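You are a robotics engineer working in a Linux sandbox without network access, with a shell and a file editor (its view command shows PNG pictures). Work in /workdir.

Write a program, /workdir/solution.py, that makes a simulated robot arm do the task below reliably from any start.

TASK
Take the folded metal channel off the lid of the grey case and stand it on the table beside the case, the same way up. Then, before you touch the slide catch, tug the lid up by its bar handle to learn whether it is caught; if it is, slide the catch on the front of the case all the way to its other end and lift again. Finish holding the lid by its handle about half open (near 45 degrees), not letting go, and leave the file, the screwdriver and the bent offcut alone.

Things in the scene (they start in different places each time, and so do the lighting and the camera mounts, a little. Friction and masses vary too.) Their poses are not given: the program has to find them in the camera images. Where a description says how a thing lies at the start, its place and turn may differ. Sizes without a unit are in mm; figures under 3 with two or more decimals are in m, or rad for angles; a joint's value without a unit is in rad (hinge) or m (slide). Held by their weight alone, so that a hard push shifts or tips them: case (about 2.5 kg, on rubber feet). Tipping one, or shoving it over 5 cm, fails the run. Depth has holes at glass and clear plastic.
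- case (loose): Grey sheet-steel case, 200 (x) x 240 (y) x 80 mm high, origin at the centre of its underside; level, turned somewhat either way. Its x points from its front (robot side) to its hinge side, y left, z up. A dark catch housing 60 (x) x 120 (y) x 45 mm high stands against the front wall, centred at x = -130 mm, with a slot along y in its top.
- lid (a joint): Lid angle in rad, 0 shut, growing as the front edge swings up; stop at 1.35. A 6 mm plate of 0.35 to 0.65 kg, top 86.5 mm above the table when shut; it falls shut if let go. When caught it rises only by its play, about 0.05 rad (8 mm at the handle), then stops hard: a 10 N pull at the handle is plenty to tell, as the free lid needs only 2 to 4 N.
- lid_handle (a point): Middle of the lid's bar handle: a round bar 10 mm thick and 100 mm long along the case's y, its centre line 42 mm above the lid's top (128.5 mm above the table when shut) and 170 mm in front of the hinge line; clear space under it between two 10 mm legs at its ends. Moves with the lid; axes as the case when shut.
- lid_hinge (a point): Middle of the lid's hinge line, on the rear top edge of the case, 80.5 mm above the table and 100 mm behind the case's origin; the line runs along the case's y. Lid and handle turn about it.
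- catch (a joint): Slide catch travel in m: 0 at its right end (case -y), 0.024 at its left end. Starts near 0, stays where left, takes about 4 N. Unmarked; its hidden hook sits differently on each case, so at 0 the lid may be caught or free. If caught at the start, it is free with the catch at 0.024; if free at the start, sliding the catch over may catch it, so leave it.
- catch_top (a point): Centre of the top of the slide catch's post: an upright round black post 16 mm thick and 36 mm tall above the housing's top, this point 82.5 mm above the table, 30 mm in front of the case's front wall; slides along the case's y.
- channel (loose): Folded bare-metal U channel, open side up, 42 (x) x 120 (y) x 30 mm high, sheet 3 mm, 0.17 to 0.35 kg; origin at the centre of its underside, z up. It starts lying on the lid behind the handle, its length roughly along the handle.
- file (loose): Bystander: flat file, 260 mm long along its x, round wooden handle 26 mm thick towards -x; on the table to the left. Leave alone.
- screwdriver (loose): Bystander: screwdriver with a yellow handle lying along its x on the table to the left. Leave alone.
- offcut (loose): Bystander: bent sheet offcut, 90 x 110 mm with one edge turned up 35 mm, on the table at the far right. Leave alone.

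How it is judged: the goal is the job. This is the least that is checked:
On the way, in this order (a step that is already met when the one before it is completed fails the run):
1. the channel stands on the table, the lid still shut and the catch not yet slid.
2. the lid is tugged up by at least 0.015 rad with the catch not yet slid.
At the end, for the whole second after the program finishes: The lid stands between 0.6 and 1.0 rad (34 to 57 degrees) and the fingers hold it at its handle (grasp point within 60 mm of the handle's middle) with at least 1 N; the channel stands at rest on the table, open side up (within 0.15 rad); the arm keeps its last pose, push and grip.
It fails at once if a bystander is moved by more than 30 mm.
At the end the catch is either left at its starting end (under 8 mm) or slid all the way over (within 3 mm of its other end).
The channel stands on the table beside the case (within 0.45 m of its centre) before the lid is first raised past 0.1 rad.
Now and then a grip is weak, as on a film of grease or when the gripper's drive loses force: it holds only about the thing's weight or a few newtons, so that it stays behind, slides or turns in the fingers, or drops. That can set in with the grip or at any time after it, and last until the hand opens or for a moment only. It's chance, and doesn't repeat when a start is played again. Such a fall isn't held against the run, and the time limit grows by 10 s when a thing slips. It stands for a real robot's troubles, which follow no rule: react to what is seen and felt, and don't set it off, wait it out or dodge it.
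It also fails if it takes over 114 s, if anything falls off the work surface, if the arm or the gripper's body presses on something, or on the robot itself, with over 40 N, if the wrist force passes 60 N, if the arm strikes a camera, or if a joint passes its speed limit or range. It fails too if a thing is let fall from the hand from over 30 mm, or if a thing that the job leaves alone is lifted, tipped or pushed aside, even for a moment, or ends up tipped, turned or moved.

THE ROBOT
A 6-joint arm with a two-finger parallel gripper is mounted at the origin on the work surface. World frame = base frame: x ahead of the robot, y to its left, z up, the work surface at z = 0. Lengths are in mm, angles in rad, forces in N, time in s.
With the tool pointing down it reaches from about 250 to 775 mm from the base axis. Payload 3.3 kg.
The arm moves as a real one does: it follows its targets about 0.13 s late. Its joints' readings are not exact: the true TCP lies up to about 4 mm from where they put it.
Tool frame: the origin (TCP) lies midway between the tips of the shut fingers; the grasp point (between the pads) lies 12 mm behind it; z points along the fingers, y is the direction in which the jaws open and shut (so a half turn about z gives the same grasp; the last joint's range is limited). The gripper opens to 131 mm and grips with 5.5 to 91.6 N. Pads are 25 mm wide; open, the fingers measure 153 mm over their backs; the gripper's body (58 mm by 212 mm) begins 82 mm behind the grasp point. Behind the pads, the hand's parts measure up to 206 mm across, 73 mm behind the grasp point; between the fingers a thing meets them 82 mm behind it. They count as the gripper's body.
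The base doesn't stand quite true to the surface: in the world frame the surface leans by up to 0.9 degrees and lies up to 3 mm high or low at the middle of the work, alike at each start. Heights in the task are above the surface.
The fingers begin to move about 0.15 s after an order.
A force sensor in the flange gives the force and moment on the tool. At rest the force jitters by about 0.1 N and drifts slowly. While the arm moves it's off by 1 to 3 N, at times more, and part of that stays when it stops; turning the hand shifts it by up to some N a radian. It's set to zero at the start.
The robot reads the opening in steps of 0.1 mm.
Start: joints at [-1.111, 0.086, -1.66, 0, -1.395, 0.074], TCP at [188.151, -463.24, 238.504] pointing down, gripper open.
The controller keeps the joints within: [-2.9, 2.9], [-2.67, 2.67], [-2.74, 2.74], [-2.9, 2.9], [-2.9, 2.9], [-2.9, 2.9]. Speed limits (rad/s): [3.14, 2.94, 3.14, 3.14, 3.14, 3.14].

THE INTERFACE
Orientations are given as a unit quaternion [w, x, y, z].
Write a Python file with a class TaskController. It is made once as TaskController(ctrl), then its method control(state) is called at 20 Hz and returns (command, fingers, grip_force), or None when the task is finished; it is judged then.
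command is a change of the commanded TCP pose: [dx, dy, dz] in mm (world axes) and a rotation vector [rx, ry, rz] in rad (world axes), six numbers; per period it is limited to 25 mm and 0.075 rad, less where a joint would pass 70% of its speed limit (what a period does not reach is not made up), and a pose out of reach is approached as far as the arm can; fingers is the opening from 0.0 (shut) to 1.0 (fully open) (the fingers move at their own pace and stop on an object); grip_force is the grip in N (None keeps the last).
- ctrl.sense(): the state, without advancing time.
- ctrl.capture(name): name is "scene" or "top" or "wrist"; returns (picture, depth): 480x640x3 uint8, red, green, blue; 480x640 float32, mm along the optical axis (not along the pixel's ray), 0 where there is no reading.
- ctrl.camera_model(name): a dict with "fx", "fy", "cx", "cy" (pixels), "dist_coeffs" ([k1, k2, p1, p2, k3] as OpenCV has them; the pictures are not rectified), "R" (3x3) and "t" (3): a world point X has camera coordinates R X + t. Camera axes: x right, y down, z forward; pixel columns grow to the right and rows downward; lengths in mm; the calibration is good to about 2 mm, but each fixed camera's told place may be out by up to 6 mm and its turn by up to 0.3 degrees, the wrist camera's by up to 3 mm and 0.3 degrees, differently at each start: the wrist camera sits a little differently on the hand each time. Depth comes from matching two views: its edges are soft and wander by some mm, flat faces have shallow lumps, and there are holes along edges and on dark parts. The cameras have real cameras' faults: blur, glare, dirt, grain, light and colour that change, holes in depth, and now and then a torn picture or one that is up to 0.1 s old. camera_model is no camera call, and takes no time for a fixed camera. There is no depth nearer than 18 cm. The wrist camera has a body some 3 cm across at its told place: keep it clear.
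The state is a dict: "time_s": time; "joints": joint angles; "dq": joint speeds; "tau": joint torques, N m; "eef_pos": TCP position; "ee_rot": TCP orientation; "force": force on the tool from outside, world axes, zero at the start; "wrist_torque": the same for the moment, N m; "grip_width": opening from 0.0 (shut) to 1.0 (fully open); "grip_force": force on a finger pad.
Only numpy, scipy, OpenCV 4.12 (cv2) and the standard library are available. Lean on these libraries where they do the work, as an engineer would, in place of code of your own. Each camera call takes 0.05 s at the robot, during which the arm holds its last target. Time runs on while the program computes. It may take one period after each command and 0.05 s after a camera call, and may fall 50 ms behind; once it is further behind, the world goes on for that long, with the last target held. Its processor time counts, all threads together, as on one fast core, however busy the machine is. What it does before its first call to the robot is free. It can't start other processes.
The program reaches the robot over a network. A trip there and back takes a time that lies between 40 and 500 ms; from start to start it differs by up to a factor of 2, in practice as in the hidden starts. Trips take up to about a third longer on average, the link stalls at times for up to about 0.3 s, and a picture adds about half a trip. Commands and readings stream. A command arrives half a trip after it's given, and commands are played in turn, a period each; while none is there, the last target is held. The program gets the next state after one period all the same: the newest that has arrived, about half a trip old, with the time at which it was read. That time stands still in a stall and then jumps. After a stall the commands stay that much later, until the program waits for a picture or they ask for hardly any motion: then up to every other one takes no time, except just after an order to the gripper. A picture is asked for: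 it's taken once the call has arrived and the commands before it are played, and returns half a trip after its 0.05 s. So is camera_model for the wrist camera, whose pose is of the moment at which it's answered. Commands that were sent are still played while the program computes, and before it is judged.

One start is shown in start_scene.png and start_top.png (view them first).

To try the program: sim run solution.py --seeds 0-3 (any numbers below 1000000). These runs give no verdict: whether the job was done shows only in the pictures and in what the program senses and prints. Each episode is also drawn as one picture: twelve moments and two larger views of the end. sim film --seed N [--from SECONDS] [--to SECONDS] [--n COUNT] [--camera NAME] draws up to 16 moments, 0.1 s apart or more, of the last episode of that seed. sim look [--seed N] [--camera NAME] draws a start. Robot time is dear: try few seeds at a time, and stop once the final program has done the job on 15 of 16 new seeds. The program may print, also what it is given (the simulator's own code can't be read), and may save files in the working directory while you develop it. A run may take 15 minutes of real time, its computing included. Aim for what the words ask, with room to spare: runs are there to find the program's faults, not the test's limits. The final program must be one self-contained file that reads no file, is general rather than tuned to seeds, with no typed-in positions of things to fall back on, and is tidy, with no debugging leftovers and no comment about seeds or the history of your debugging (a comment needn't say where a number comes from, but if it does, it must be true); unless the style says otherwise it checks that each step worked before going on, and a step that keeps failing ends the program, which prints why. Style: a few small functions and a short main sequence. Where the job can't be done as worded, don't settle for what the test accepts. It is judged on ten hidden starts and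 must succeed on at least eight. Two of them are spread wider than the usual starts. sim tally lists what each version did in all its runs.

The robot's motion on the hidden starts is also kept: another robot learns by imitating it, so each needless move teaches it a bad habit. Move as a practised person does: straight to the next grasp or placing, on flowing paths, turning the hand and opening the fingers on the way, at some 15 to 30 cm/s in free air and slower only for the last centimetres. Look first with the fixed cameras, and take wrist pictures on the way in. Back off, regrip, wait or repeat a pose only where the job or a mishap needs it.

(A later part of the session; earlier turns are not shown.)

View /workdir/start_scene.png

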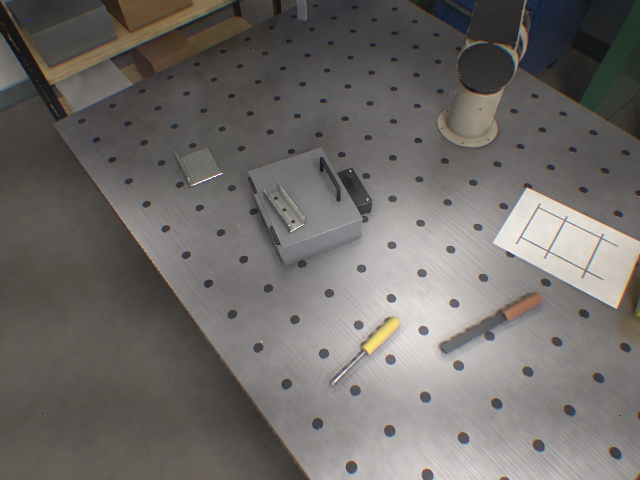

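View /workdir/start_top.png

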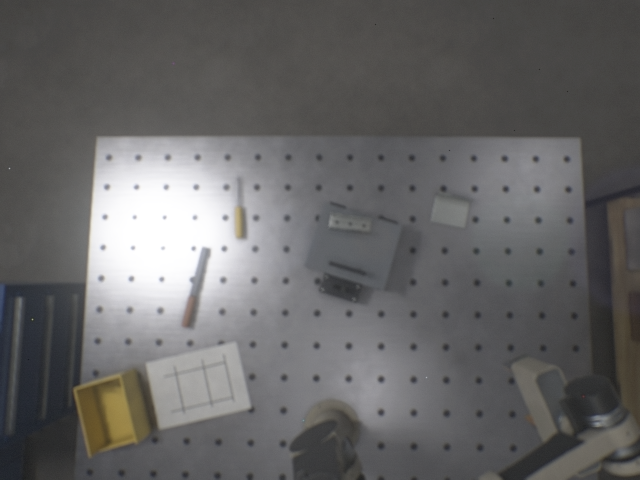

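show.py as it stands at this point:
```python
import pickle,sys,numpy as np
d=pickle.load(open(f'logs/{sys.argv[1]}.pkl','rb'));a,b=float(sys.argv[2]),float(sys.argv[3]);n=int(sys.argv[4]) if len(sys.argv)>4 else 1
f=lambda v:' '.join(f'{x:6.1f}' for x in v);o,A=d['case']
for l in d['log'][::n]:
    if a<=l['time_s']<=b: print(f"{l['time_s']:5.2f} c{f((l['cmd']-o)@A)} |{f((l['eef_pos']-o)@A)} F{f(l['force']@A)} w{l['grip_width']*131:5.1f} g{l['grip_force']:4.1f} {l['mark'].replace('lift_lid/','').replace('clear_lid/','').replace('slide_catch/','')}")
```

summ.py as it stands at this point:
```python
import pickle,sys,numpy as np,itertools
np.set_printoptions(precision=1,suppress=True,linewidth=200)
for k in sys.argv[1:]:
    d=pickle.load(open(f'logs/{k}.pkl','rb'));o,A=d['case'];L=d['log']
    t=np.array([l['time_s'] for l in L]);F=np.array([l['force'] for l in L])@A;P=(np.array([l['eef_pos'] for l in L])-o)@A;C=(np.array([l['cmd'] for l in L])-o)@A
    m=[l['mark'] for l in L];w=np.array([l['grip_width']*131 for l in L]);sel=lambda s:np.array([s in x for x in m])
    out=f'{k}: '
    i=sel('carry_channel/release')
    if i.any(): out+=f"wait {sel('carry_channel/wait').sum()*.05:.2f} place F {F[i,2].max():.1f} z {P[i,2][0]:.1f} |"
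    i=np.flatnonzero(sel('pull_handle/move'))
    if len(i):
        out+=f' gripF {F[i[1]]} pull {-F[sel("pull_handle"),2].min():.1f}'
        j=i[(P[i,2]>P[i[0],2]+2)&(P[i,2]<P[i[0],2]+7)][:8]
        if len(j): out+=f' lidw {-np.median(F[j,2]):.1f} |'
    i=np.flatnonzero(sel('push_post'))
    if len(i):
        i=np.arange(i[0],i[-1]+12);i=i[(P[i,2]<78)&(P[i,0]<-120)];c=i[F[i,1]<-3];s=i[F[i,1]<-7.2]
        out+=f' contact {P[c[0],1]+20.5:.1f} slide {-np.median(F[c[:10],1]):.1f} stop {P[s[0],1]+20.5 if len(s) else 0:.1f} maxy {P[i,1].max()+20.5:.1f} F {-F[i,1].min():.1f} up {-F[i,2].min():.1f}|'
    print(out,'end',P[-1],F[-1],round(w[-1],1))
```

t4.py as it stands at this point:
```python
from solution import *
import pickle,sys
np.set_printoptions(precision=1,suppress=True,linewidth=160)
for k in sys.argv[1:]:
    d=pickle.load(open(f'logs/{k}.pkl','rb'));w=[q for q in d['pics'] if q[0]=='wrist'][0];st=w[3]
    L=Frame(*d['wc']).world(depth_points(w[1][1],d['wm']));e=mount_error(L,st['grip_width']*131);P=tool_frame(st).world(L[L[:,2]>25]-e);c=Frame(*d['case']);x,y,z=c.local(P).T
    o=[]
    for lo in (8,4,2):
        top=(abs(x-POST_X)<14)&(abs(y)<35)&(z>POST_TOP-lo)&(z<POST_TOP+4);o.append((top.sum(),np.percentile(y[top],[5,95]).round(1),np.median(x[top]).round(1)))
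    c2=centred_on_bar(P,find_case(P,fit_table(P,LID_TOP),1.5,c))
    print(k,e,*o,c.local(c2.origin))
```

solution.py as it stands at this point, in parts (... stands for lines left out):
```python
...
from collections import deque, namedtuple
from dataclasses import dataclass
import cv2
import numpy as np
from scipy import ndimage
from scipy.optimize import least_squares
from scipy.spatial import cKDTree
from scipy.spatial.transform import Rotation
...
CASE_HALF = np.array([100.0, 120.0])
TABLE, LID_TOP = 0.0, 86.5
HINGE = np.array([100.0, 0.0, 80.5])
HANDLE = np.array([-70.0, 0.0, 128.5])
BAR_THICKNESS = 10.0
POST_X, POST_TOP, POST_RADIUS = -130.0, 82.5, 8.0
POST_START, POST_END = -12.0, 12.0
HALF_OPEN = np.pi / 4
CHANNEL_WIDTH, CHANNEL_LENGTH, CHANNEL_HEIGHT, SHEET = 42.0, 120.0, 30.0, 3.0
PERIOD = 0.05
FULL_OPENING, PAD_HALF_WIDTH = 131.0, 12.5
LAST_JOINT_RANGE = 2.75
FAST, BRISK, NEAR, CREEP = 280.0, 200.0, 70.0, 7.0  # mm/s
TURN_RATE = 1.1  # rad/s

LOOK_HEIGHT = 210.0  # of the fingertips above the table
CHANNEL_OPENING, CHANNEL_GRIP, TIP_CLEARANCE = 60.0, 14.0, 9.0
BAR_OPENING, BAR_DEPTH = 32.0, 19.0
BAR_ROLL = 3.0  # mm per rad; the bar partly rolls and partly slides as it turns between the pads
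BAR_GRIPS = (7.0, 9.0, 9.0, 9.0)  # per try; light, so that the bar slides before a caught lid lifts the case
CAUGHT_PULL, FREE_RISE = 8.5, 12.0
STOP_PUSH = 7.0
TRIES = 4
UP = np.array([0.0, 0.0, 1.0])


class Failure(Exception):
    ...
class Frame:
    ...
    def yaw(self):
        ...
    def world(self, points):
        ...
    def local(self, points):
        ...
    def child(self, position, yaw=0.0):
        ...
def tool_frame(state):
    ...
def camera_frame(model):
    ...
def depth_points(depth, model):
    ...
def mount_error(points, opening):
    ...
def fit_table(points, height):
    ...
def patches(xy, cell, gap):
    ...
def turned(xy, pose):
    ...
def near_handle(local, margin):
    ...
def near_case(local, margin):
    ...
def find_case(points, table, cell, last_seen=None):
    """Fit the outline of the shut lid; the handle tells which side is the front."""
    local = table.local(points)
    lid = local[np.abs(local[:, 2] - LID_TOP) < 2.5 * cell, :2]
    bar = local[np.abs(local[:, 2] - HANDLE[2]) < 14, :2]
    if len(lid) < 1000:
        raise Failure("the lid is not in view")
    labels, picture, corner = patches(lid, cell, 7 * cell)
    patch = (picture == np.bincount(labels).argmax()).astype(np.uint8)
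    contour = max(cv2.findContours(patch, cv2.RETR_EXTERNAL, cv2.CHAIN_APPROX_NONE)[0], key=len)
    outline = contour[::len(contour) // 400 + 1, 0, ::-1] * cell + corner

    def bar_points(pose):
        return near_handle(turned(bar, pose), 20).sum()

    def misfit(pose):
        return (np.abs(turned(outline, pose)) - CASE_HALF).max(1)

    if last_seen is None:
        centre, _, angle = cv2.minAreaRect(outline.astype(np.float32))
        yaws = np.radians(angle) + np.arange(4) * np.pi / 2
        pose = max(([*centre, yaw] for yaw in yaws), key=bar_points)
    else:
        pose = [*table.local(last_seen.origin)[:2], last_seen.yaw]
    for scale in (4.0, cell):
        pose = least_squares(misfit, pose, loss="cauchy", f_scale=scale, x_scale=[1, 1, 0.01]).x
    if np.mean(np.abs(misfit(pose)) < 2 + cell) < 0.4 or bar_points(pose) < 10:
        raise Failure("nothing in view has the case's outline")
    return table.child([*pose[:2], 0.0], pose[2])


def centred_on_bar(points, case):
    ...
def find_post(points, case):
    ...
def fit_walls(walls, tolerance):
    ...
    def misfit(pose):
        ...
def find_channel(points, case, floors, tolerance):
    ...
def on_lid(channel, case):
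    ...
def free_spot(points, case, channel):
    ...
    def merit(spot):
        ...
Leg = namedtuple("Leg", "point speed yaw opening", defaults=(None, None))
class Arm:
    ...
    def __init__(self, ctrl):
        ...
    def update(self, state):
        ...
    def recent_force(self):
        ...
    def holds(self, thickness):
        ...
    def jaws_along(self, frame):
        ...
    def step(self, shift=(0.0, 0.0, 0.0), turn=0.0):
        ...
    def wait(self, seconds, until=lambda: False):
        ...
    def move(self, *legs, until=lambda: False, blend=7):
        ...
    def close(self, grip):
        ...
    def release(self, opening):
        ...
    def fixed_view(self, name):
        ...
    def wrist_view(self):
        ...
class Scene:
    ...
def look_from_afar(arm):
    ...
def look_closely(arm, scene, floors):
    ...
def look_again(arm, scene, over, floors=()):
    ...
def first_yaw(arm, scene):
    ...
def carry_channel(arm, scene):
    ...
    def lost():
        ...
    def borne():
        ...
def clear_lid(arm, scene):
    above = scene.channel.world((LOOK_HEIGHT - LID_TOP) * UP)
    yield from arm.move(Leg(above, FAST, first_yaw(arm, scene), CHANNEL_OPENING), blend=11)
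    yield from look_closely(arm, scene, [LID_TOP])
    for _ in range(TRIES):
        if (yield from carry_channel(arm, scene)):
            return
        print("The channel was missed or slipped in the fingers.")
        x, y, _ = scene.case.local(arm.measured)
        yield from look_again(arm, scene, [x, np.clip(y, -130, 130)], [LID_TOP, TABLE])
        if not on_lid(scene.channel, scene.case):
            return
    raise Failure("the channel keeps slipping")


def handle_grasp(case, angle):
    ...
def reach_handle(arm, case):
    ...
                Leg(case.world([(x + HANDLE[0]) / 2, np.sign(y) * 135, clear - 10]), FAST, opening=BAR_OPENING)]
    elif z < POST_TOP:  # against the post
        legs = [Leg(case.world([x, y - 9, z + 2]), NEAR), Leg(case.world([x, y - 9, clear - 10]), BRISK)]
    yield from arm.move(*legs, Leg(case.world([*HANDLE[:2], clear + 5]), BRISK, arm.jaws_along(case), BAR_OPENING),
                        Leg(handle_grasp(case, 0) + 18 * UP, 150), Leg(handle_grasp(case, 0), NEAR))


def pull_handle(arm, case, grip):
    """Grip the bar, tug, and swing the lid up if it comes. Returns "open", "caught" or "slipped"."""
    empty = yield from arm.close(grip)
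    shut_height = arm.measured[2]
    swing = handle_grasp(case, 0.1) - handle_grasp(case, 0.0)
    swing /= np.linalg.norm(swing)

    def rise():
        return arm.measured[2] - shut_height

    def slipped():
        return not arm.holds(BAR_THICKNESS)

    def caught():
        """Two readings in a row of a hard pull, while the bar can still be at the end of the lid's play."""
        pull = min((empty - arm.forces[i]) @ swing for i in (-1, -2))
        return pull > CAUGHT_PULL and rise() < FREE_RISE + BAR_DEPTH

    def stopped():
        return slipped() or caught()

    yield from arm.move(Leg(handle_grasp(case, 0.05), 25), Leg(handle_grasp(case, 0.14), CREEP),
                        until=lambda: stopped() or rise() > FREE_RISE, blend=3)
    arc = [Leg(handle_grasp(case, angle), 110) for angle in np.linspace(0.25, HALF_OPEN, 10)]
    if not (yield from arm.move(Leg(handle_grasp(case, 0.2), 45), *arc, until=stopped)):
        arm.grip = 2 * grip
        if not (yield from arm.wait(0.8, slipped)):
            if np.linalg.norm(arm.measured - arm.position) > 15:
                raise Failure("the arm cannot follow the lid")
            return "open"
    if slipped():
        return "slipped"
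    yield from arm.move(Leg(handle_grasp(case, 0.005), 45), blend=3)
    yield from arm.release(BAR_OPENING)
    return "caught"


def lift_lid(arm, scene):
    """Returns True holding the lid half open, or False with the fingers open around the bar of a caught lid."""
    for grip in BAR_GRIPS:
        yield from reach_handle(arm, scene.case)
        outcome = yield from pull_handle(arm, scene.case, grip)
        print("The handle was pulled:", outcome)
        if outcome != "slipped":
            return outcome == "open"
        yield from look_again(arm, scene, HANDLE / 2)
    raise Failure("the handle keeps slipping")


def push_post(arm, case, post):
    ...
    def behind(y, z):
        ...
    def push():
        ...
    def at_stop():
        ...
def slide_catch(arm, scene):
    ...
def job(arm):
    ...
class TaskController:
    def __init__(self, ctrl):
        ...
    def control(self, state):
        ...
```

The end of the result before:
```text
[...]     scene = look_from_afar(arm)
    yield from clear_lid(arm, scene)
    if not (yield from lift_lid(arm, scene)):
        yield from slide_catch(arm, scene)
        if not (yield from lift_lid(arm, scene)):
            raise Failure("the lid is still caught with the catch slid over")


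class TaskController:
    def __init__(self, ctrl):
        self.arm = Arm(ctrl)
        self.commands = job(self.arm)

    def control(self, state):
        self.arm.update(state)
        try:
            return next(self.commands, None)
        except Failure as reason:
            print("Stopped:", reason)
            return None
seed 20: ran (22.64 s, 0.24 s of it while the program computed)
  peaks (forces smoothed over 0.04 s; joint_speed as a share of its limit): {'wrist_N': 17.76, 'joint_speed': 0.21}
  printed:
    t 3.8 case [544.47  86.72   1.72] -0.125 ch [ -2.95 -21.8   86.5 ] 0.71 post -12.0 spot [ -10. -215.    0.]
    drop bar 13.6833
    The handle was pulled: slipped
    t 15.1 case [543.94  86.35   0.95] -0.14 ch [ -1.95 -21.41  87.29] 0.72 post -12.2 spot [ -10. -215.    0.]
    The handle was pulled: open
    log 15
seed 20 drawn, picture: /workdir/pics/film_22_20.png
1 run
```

```bash
cd /workdir; sim run solution.py --seeds 100-107
```

```text
seed 100: ran (20.43 s, 0.23 s of it while the program computed)
  peaks (forces smoothed over 0.04 s; joint_speed as a share of its limit): {'wrist_N': 23.53, 'joint_speed': 0.29}
  printed:
    The handle was pulled: slipped
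    The handle was pulled: open
seed 101: ran (21.95 s, 0.2 s of it while the program computed)
  peaks (forces smoothed over 0.04 s; joint_speed as a share of its limit): {'wrist_N': 10.81, 'joint_speed': 0.21}
  printed:
    The channel was missed or slipped in the fingers.
    The handle was pulled: open
seed 102: ran (18.48 s, 0.1 s of it while the program computed)
  peaks (forces smoothed over 0.04 s; joint_speed as a share of its limit): {'wrist_N': 15.7, 'joint_speed': 0.25}
  printed:
    The handle was pulled: open
seed 103: ran (24.77 s, 0.1 s of it while the program computed)
  peaks (forces smoothed over 0.04 s; joint_speed as a share of its limit): {'wrist_N': 27.18, 'joint_speed': 0.37}
  printed:
    The handle was pulled: caught
    The catch was felt to reach its end stop.
    The handle was pulled: open
seed 104: ran (18.44 s, 0.1 s of it while the program computed)
  peaks (forces smoothed over 0.04 s; joint_speed as a share of its limit): {'wrist_N': 20.49, 'joint_speed': 0.22}
  printed:
    The handle was pulled: open
seed 105: ran (16.9 s, 0.14 s of it while the program computed)
  peaks (forces smoothed over 0.04 s; joint_speed as a share of its limit): {'wrist_N': 12.13, 'joint_speed': 0.21}
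  printed:
    The handle was pulled: open
seed 106: ran (24.37 s, 0.15 s of it while the program computed)
  peaks (forces smoothed over 0.04 s; joint_speed as a share of its limit): {'wrist_N': 13.37, 'joint_speed': 0.31}
  printed:
    The handle was pulled: caught
    The catch was felt to reach its end stop.
    The handle was pulled: open
seed 107: ran (25.24 s, 0.08 s of it while the program computed)
  peaks (forces smoothed over 0.04 s; joint_speed as a share of its limit): {'wrist_N': 18.43, 'joint_speed': 0.2}
  printed:
    The handle was pulled: caught
    The catch was felt to reach its end stop.
    The handle was pulled: open
seed 100 drawn, picture: /workdir/pics/film_30_100.png
seed 101 drawn, picture: /workdir/pics/film_30_101.png
seed 102 drawn, picture: /workdir/pics/film_30_102.png
seed 103 drawn, picture: /workdir/pics/film_30_103.png
seed 104 drawn, picture: /workdir/pics/film_30_104.png
seed 105 drawn, picture: /workdir/pics/film_30_105.png
seed 106 drawn, picture: /workdir/pics/film_30_106.png
seed 107 drawn, picture: /workdir/pics/film_30_107.png
8 run
```

```bash
cd /workdir; cat > ends.py <<'E'
import cv2,sys,numpy as np,glob
ims=[]
for s in sys.argv[1:]:
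    f=max(glob.glob(f'pics/film_*_{s}.png'),key=lambda f:int(f.split('_')[1]));im=cv2.imread(f)
    r=np.hstack([cv2.resize(im[450:675,900:1200][40:190,50:250],(400,300),interpolation=cv2.INTER_CUBIC),cv2.resize(im[675:,:600],(400,300)),im[675:,600:][90:390,130:530][:,40:]])
    cv2.putText(r,s,(5,25),0,.8,(0,255,255),2);ims.append(r)
cv2.imwrite('v.png',np.vstack(ims))
E
python3 ends.py 102 103 104 105 106 107
```

View /workdir/v.png

View /workdir/pics/film_30_100.png

View /workdir/pics/film_30_101.png

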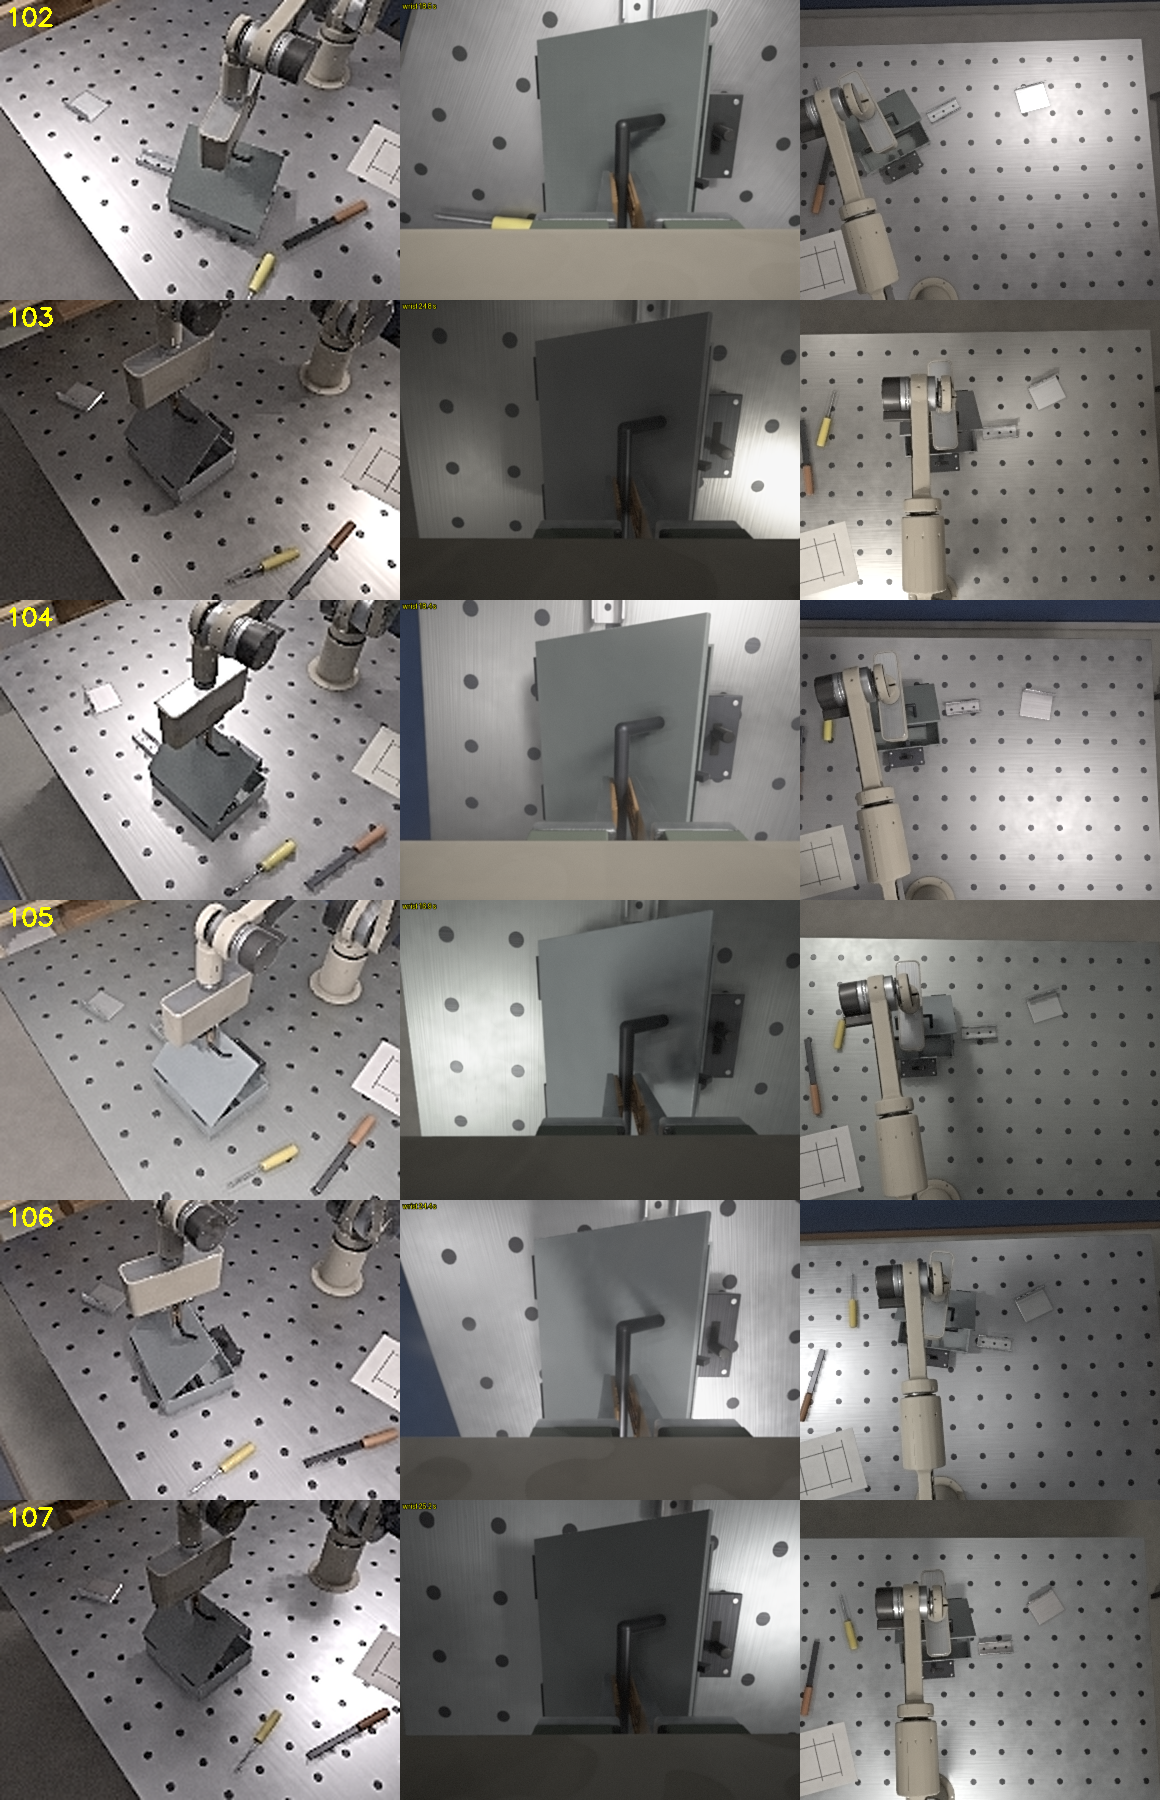

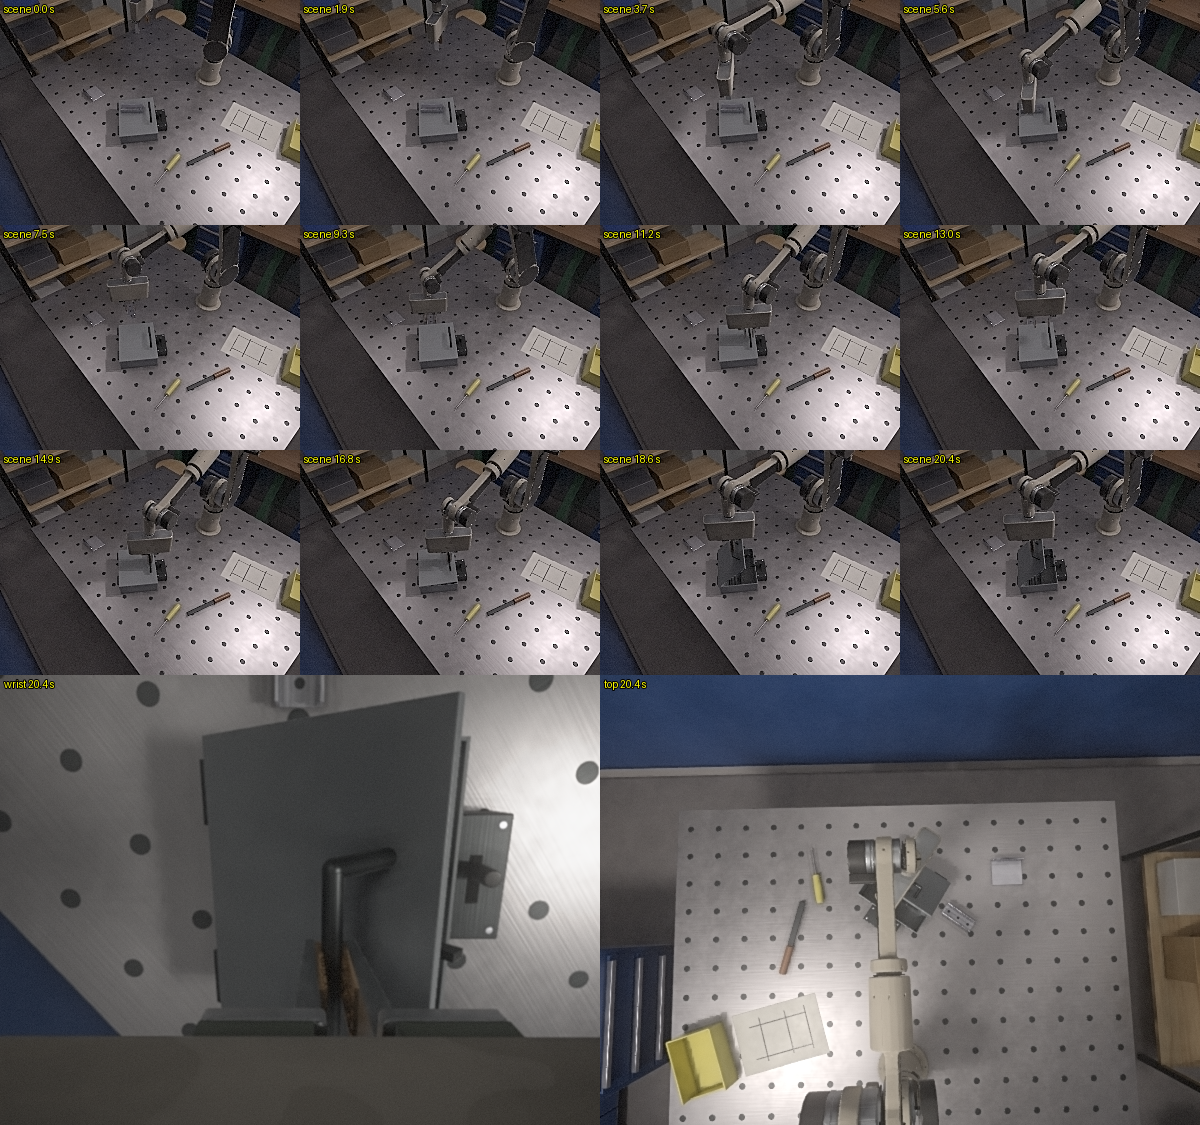

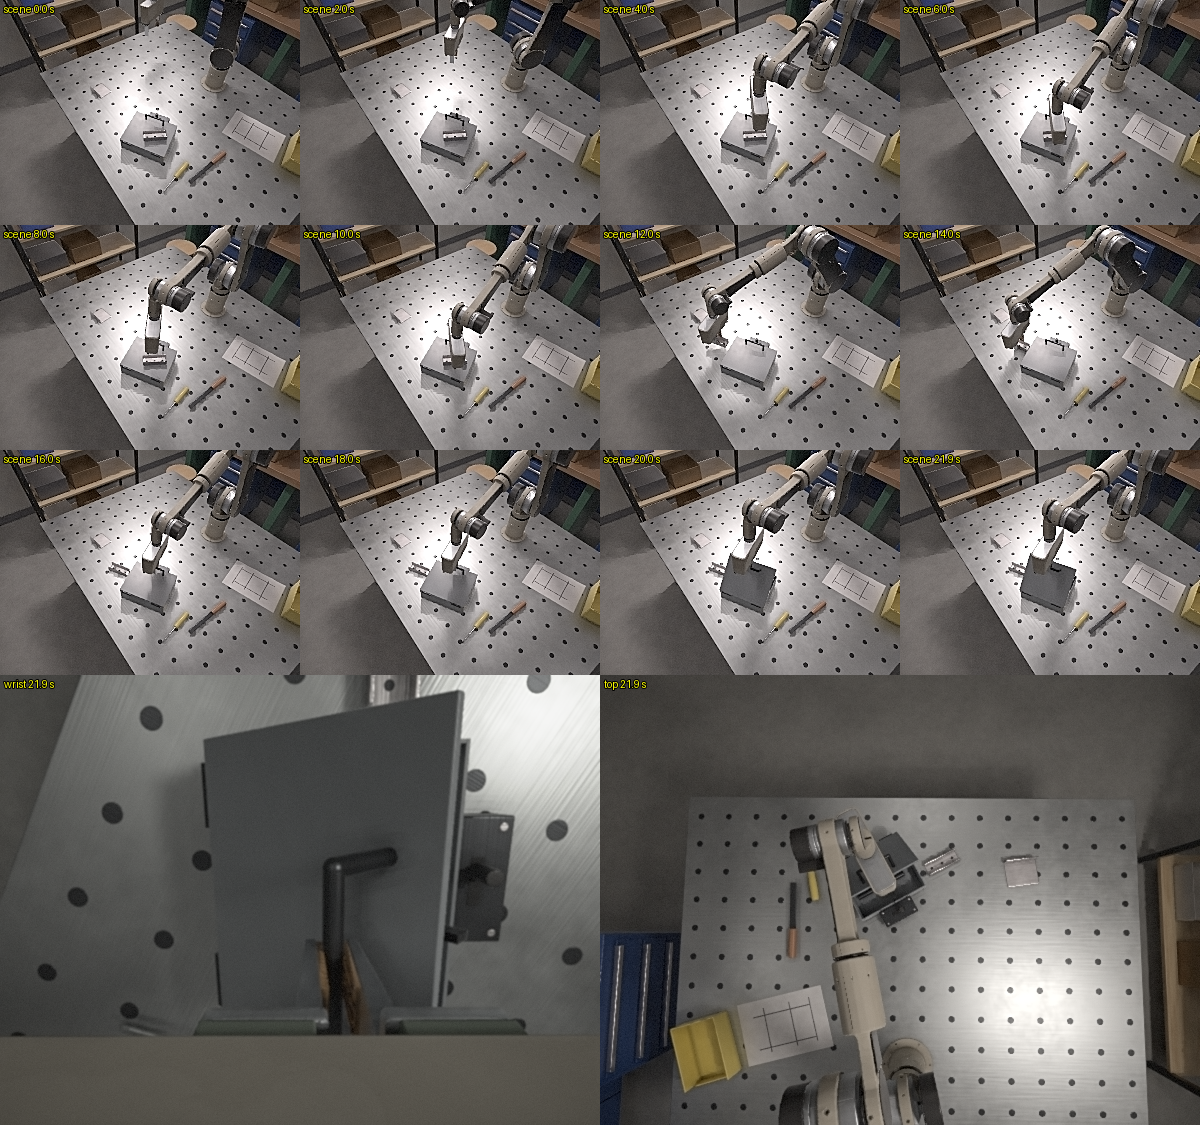

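```bash
cd /workdir; sim film --seed 100 --from 11.1 --to 12.6 --n 12 --camera wrist;  sim film --seed 101 --from 5.4 --to 7.2 --n 12 --camera wrist; ls pics | grep part
```

```text
picture: /workdir/pics/part_2_100.png
picture: /workdir/pics/part_3_101.png
part_0_0.png
part_1_1.png
part_2_100.png
part_3_101.png
```

View /workdir/pics/part_2_100.png

View /workdir/pics/part_3_101.png

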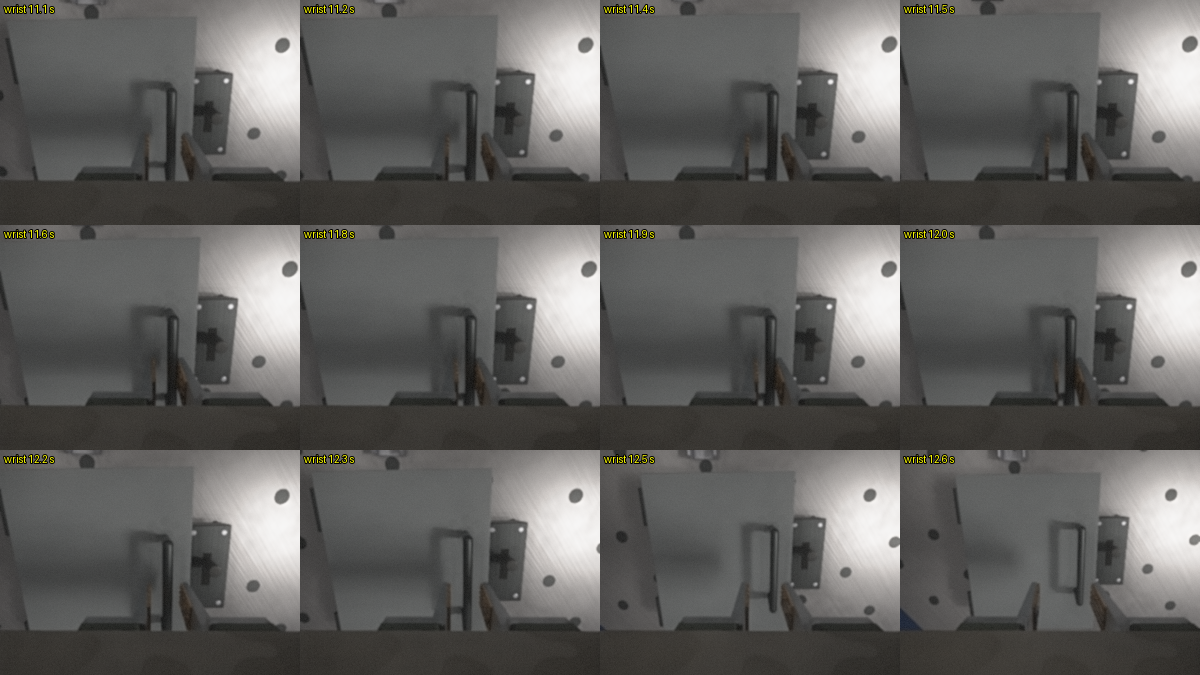

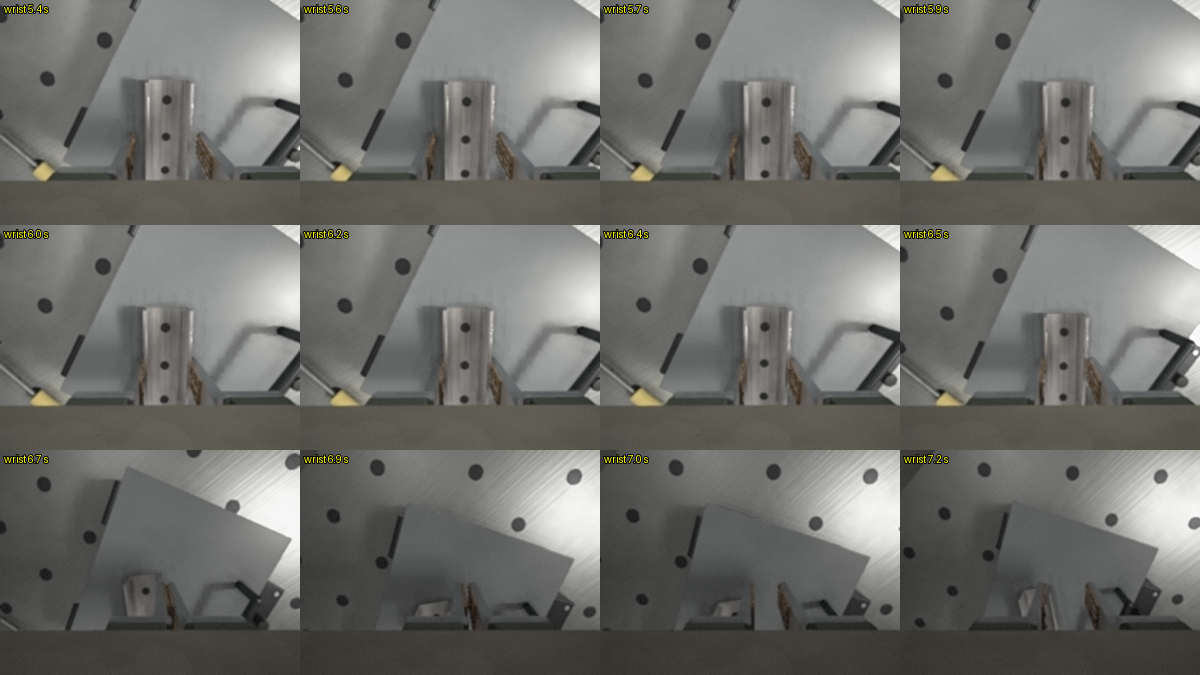

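```bash
cd /workdir; python3 - <<'E'
s=open('solution.py').read()
def rep(a,b):
    global s
    assert s.count(a)==1,a
    s=s.replace(a,b)
rep('''def pull_handle(arm, case, grip):
    """Grip the bar, tug, and swing the lid up if it comes. Returns "open", "caught" or "slipped"."""
    empty = yield from arm.close(grip)
''','''def grip_bar(arm, scene, grip):
    """Shut on the bar and correct the case's place by where the bar is felt. Returns the empty hand's force."""
    empty = yield from arm.close(grip)
    if BAR_THICKNESS / 2 < arm.width < BAR_OPENING - 4:
        # If only one pad touches, the bar lies off centre on the side to which it pushes the hand.
        side = np.sign((arm.force - empty) @ scene.case.axes[:, 0])
        bar_x = scene.case.local(arm.measured)[0] + side * max(arm.width - BAR_THICKNESS, 0) / 2
        scene.case = scene.case.child([bar_x - HANDLE[0], 0, 0])
        if not arm.holds(BAR_THICKNESS):
            yield from arm.move(Leg(handle_grasp(scene.case, 0), 30), blend=3)
            yield from arm.wait(1.0, lambda: arm.holds(BAR_THICKNESS))
    return empty


def pull_handle(arm, case, empty):
    """Tug the gripped bar, and swing the lid up if it comes. Returns "open", "caught" or "slipped"."""
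''')
rep('arm.grip = 2 * grip','arm.grip = HOLDING_GRIP')
rep('CAUGHT_PULL, FREE_RISE =','HOLDING_GRIP = 16.0\nCAUGHT_PULL, FREE_RISE =')
rep('''        outcome = yield from pull_handle(arm, scene.case, grip)
''','''        empty = yield from grip_bar(arm, scene, grip)
        outcome = yield from pull_handle(arm, scene.case, empty)
''')
open('solution.py','w').write(s)
E
cat solution.py hook.py > dev.py; sim run dev.py --seeds 100; python3 show.py 16 10.8 15 2;python3 summ.py 16
```

```text
seed 100: ran (18.27 s, 0.17 s of it while the program computed)
  peaks (forces smoothed over 0.04 s; joint_speed as a share of its limit): {'wrist_N': 20.03, 'joint_speed': 0.29}
  printed:
    t 3.8 case [611.71 -19.35  -0.47] -0.638 ch [ 21.41 -40.38  86.5 ] 1.47 post -12.0 spot [  30. -215.    0.]
    The handle was pulled: open
    log 16
seed 100 drawn, picture: /workdir/pics/film_31_100.png
1 run
10.81 c -66.6   -9.3  158.1 | -36.3  -91.0  151.4 F  -3.4   -1.6    1.4 w 32.1 g 0.0 reach_handle/move
10.87 c -69.5   -1.4  150.3 | -40.2  -80.1  153.3 F  -2.6   -0.7    0.7 w 32.1 g 0.0 reach_handle/move
11.00 c -70.0    0.0  137.2 | -49.3  -55.2  156.2 F  -2.8   -0.8    0.8 w 32.1 g 0.0 reach_handle/move
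11.10 c -70.0    0.0  125.8 | -56.0  -36.7  158.0 F  -3.6   -0.8    1.3 w 32.1 g 0.0 reach_handle/move
11.17 c -69.9    0.1  117.8 | -60.0  -25.0  158.7 F  -3.2   -0.9    0.0 w 32.1 g 0.0 reach_handle/move
11.28 c -69.8    0.2  112.3 | -66.8  -10.2  155.1 F  -4.3    0.1    0.8 w 32.1 g 0.0 reach_handle/move
11.39 c -69.8    0.2  109.8 | -67.4   -2.0  145.7 F  -2.2   -0.1    1.0 w 32.1 g 0.0 reach_handle/move
11.50 c -69.8    0.2  109.5 | -68.4   -0.6  132.2 F  -2.9    0.2    0.7 w 32.1 g 0.0 reach_handle/move
11.60 c -69.8    0.2  109.5 | -69.5   -1.1  121.6 F  -3.6   -1.3   -0.2 w 32.1 g 0.0 grip_bar/close/wait
11.70 c -69.8    0.2  109.5 | -69.6   -0.8  115.0 F  -3.5   -0.5   -0.9 w 32.1 g 0.0 grip_bar/close/wait
11.80 c -69.8    0.2  109.5 | -69.6   -0.4  111.6 F  -3.6   -1.3   -0.2 w 32.1 g 0.0 grip_bar/close/wait
11.89 c -69.8    0.2  109.5 | -69.5   -0.1  110.5 F  -3.3   -1.2   -0.1 w 32.1 g 0.0 grip_bar/close/wait
12.00 c -69.8    0.2  109.5 | -69.4    0.1  110.4 F  -3.5   -1.0    0.4 w 29.3 g 0.0 grip_bar/close/wait
12.11 c -71.3    0.2  109.5 | -70.3    0.3  110.1 F -17.1   -4.2   14.2 w 17.7 g 7.1 grip_bar/move
12.20 c -74.0    0.2  109.5 | -70.6    0.3  110.0 F -17.1   -5.5   13.7 w 17.1 g 7.0 grip_bar/move
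12.31 c -74.6    0.2  109.5 | -70.6    0.4  110.1 F -17.1   -6.1   13.9 w 17.1 g 7.0 grip_bar/move
12.40 c -74.6    0.2  109.5 | -70.6    0.3  110.0 F -17.0   -6.1   14.4 w 17.1 g 7.0 grip_bar/wait
12.50 c -74.6    0.2  109.5 | -71.7    0.4  109.3 F -16.7   -1.9   14.0 w 14.8 g 7.0 grip_bar/wait
12.57 c -74.2    0.2  110.7 | -73.8    0.2  108.2 F -17.2    0.1   13.6 w 10.8 g 7.0 pull_handle/move
12.69 c -73.5    0.2  113.1 | -74.5    0.2  108.0 F  -3.9   -0.6    6.0 w  9.8 g 7.0 pull_handle/move
12.81 c -72.8    0.2  115.5 | -74.5    0.2  108.0 F  -3.5   -0.5    6.9 w  9.8 g 7.0 pull_handle/move
12.91 c -72.1    0.2  117.7 | -74.4    0.2  107.9 F  -3.7   -0.5    6.9 w  9.8 g 7.0 pull_handle/move
12.98 c -71.8    0.2  118.7 | -74.4    0.2  108.0 F  -3.7   -0.6    5.8 w  9.8 g 7.0 pull_handle/move
13.08 c -71.5    0.2  119.3 | -74.4    0.2  108.2 F  -2.5   -1.2   -3.7 w  9.8 g 7.0 pull_handle/move
13.19 c -71.3    0.2  120.0 | -74.0    0.2  110.1 F   3.9    0.2   -6.2 w  9.8 g 7.0 pull_handle/move
13.28 c -71.0    0.2  120.6 | -73.1    0.3  112.8 F   4.5   -2.6   -5.9 w  9.8 g 7.0 pull_handle/move
13.40 c -70.8    0.2  121.3 | -72.7    0.4  115.0 F   4.2   -3.2   -6.3 w  9.8 g 7.0 pull_handle/move
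13.50 c -70.5    0.2  122.0 | -72.6    0.4  115.7 F   4.1   -2.7   -6.1 w  9.8 g 7.0 pull_handle/move
13.60 c -70.3    0.2  122.6 | -72.4    0.4  116.3 F   3.7   -2.2   -6.4 w  9.8 g 7.0 pull_handle/move
13.69 c -70.0    0.2  123.3 | -72.2    0.4  116.9 F   3.8   -2.4   -5.8 w  9.8 g 7.0 pull_handle/move
13.80 c -69.8    0.2  123.9 | -71.9    0.4  117.6 F   4.2   -1.9   -6.2 w  9.8 g 7.0 pull_handle/move
13.89 c -69.5    0.2  124.6 | -71.7    0.4  118.2 F   3.7   -1.8   -6.0 w  9.8 g 7.0 pull_handle/move
14.00 c -69.3    0.2  125.2 | -71.5    0.4  118.9 F   3.9   -2.3   -6.1 w  9.8 g 7.0 pull_handle/move
14.09 c -69.0    0.2  125.9 | -71.3    0.4  119.5 F   3.3   -2.1   -6.1 w  9.8 g 7.0 pull_handle/move
14.21 c -68.8    0.2  126.5 | -71.0    0.4  120.2 F   3.3   -2.2   -6.4 w  9.8 g 7.0 pull_handle/move
14.29 c -68.6    0.2  126.9 | -70.8    0.4  120.8 F   3.2   -2.5   -6.3 w  9.8 g 7.0 pull_handle/move
14.41 c -67.7    0.2  129.0 | -70.6    0.4  121.4 F   3.1   -2.4   -6.0 w  9.8 g 7.0 pull_handle/move
14.51 c -66.1    0.2  132.7 | -70.3    0.4  122.0 F   3.3   -2.8   -6.3 w  9.8 g 7.0 pull_handle/move
14.60 c -64.3    0.2  136.9 | -70.1    0.4  122.6 F   3.6   -2.4   -6.3 w  9.8 g 7.0 pull_handle/move
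14.70 c -62.1    0.2  141.6 | -69.8    0.4  123.3 F   2.8   -1.8   -6.4 w  9.8 g 7.0 pull_handle/move
14.80 c -58.5    0.2  148.5 | -69.1    0.4  125.1 F   2.5   -0.7   -6.2 w  9.8 g 7.0 pull_handle/move
14.90 c -53.2    0.2  157.5 | -67.9    0.4  128.2 F   1.8   -1.3   -6.0 w  9.8 g 7.0 pull_handle/move
16: wait 0.65 place F 4.2 z 9.6 | gripF [-17.2   0.1  13.6] pull 10.6 lidw 6.2 | end [  9.    0.3 218.6] [-1.8  2.2 -8.3] 9.5
```

```bash
cd /workdir; python3 t3.py 16 | tail -1; python3 - <<'E'
import pickle,cv2,numpy as np
d=pickle.load(open('logs/16.pkl','rb'));im=d['pics'][1][1][0][...,::-1];v=cv2.imread('v.png')[-300:]
cv2.imwrite('w.png',np.vstack([np.hstack([im,np.zeros((480,860,3),'u1')]),v]))
E
```

View /workdir/w.png

```text
16 mount [-2.2  0.2  0. ] cam [ 25.9 -48.8 209.8] front [-107.4 -104.   -93.6  -56.5  -59.9  -57.2] back [97.1 96.  95.2 94.4 92.7] r [-102.8 -122.7 -121.1] l [122.  123.  125.5] bar [-69.7 -68.3 -58.3]
```

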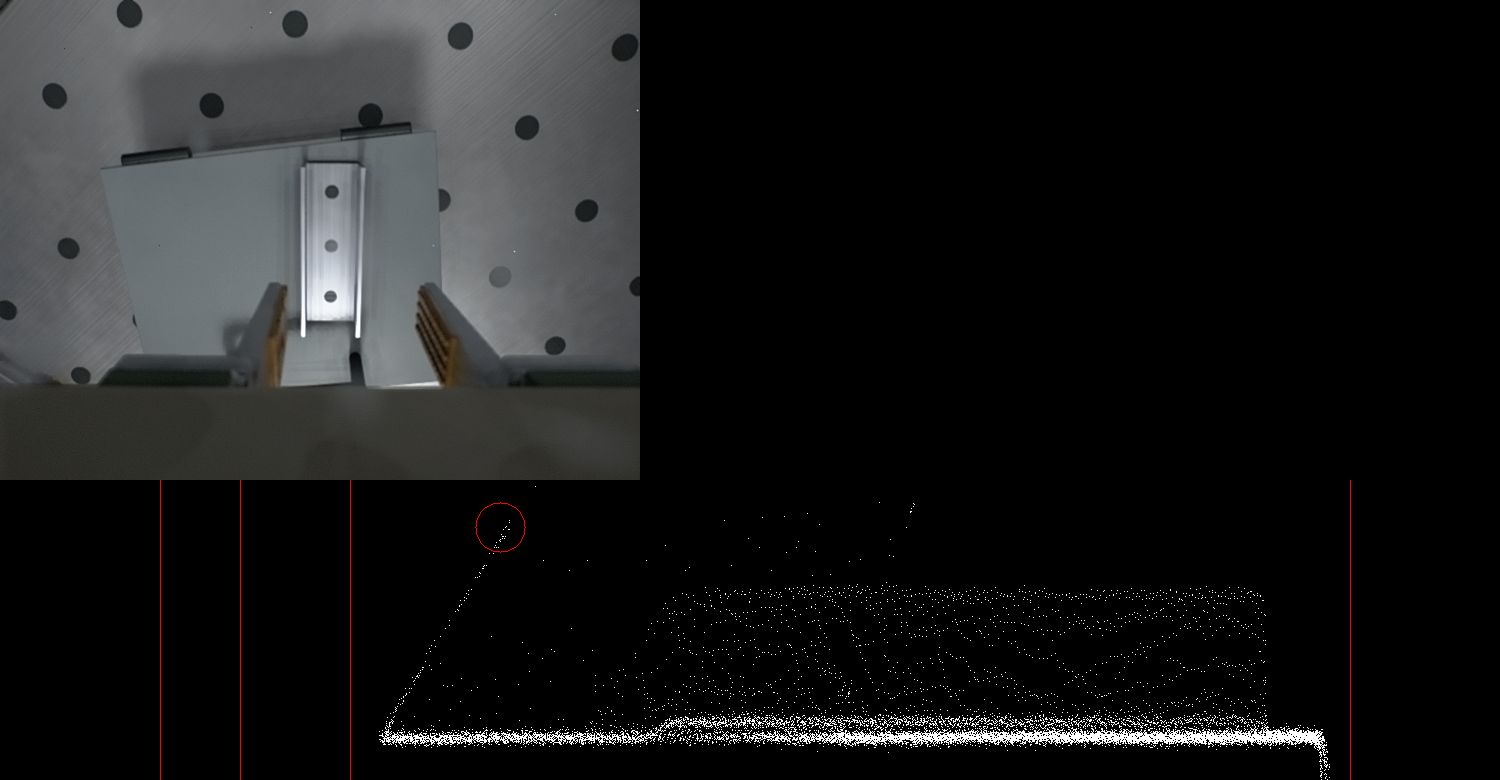

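```bash
cd /workdir; python3 - <<'E'
s=open('solution.py').read()
def rep(a,b):
    global s
    assert s.count(a)==1,a
    s=s.replace(a,b)
rep('''        pose = max(([*centre, yaw] for yaw in yaws), key=bar_points)
    else:
        pose = [*table.local(last_seen.origin)[:2], last_seen.yaw]
''','''        pose = max(([*centre, yaw] for yaw in yaws), key=bar_points)
        if bar_points(pose) < 10:
            raise Failure("the handle is not in view")
    else:
        pose = [*table.local(last_seen.origin)[:2], last_seen.yaw]
    x, y = turned(outline, pose).T
    outline = outline[(x < CASE_HALF[0] - 20) | (np.abs(y) < 40)]  # the hinge knuckles stand out of the rear edge
''')
rep(' < 0.4 or bar_points(pose) < 10:',' < 0.4:')
rep('''    above = scene.channel.world((LOOK_HEIGHT - LID_TOP) * UP)
''','''    # From a little towards the handle, the wrist camera sees both it and the channel.
    x, y, _ = 0.65 * scene.case.local(scene.channel.origin) + 0.35 * HANDLE
    above = scene.case.world([x, y, LOOK_HEIGHT])
''')
open('solution.py','w').write(s)
E
cat > t6.py <<'E'
from solution import *
import pickle
np.set_printoptions(precision=1,suppress=True,linewidth=160)
for k in range(2,17):
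    d=pickle.load(open(f'logs/{k}.pkl','rb'));n,(im,dep),m,_=d['pics'][0];P=camera_frame(m).world(depth_points(dep,m));P=P[(P[:,0]>220)&(P[:,0]<900)&(abs(P[:,1])<650)]
    c=find_case(P,fit_table(P,0),3.);find_channel(P,c,[LID_TOP],7);o=[]
    for w in d['pics'][1:3]:
        st=w[3];L=Frame(*d['wc']).world(depth_points(w[1][1],d['wm']));P=tool_frame(st).world(L[L[:,2]>25]-mount_error(L,st['grip_width']*131))
        c1=find_case(P,fit_table(P,LID_TOP),1.5,c);c2=centred_on_bar(P,c1);x,y,z=c1.local(P).T
        o+=['|',c.local(c1.origin),round(np.degrees(c1.yaw-c.yaw),1),'bar shift',c1.local(c2.origin)[0].round(1),'post',np.round(find_post(P,c2) or 0,1),'vs old',Frame(*d['case']).local(c2.origin)];c=c2
    print(k,*o)
E
python3 t6.py
```

```text
2 | [ -2.8 -13.2   4.3] -0.2 bar shift -0.9 post -11.5 vs old [-0.7 -2.4 -0. ]
3 | [-2.8  1.8  4.5] -0.4 bar shift 1.4 post -7.9 vs old [-0.7  1.1  0. ]
4 | [-5.2 -3.6 -2.6] -0.4 bar shift -1.5 post -11.0 vs old [-0.7  1.3 -0. ]
5 | [-4.1 -4.   4.2] -0.1 bar shift -1.3 post -12.2 vs old [-0.7  0.2  0. ]
6 | [ 1.1 -0.4  4.2] 0.4 bar shift -0.3 post -12.3 vs old [-0.7 -0.1  0. ]
7 | [ 3.  -0.6  2.1] 0.3 bar shift 1.4 post -7.5 vs old [-0.7 -0.1  0. ]
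8 | [-0.5  1.3  5. ] -1.3 bar shift -0.3 post -13.7 vs old [-0.7 -0.1  0. ]
9 | [0.5 1.4 6.1] -0.9 bar shift -0.8 post -11.8 vs old [-0.7 -0.1 -0. ]
10 | [-2.5  2.1 -0.2] -0.8 bar shift 0.2 post -14.2 vs old [-0.7  0.1  0. ]
11 | [-8.4 -6.1 -0.1] -0.5 bar shift 0.4 post -9.5 vs old [-0.7 -0.1 -0. ]
Traceback (most recent call last):
  File "/workdir/t6.py", line 9, in <module>
    c1=find_case(P,fit_table(P,LID_TOP),1.5,c);c2=centred_on_bar(P,c1);x,y,z=c1.local(P).T
  File "/workdir/solution.py", line 171, in find_case
    raise Failure("nothing in view has the case's outline")
solution.Failure: nothing in view has the case's outline
```

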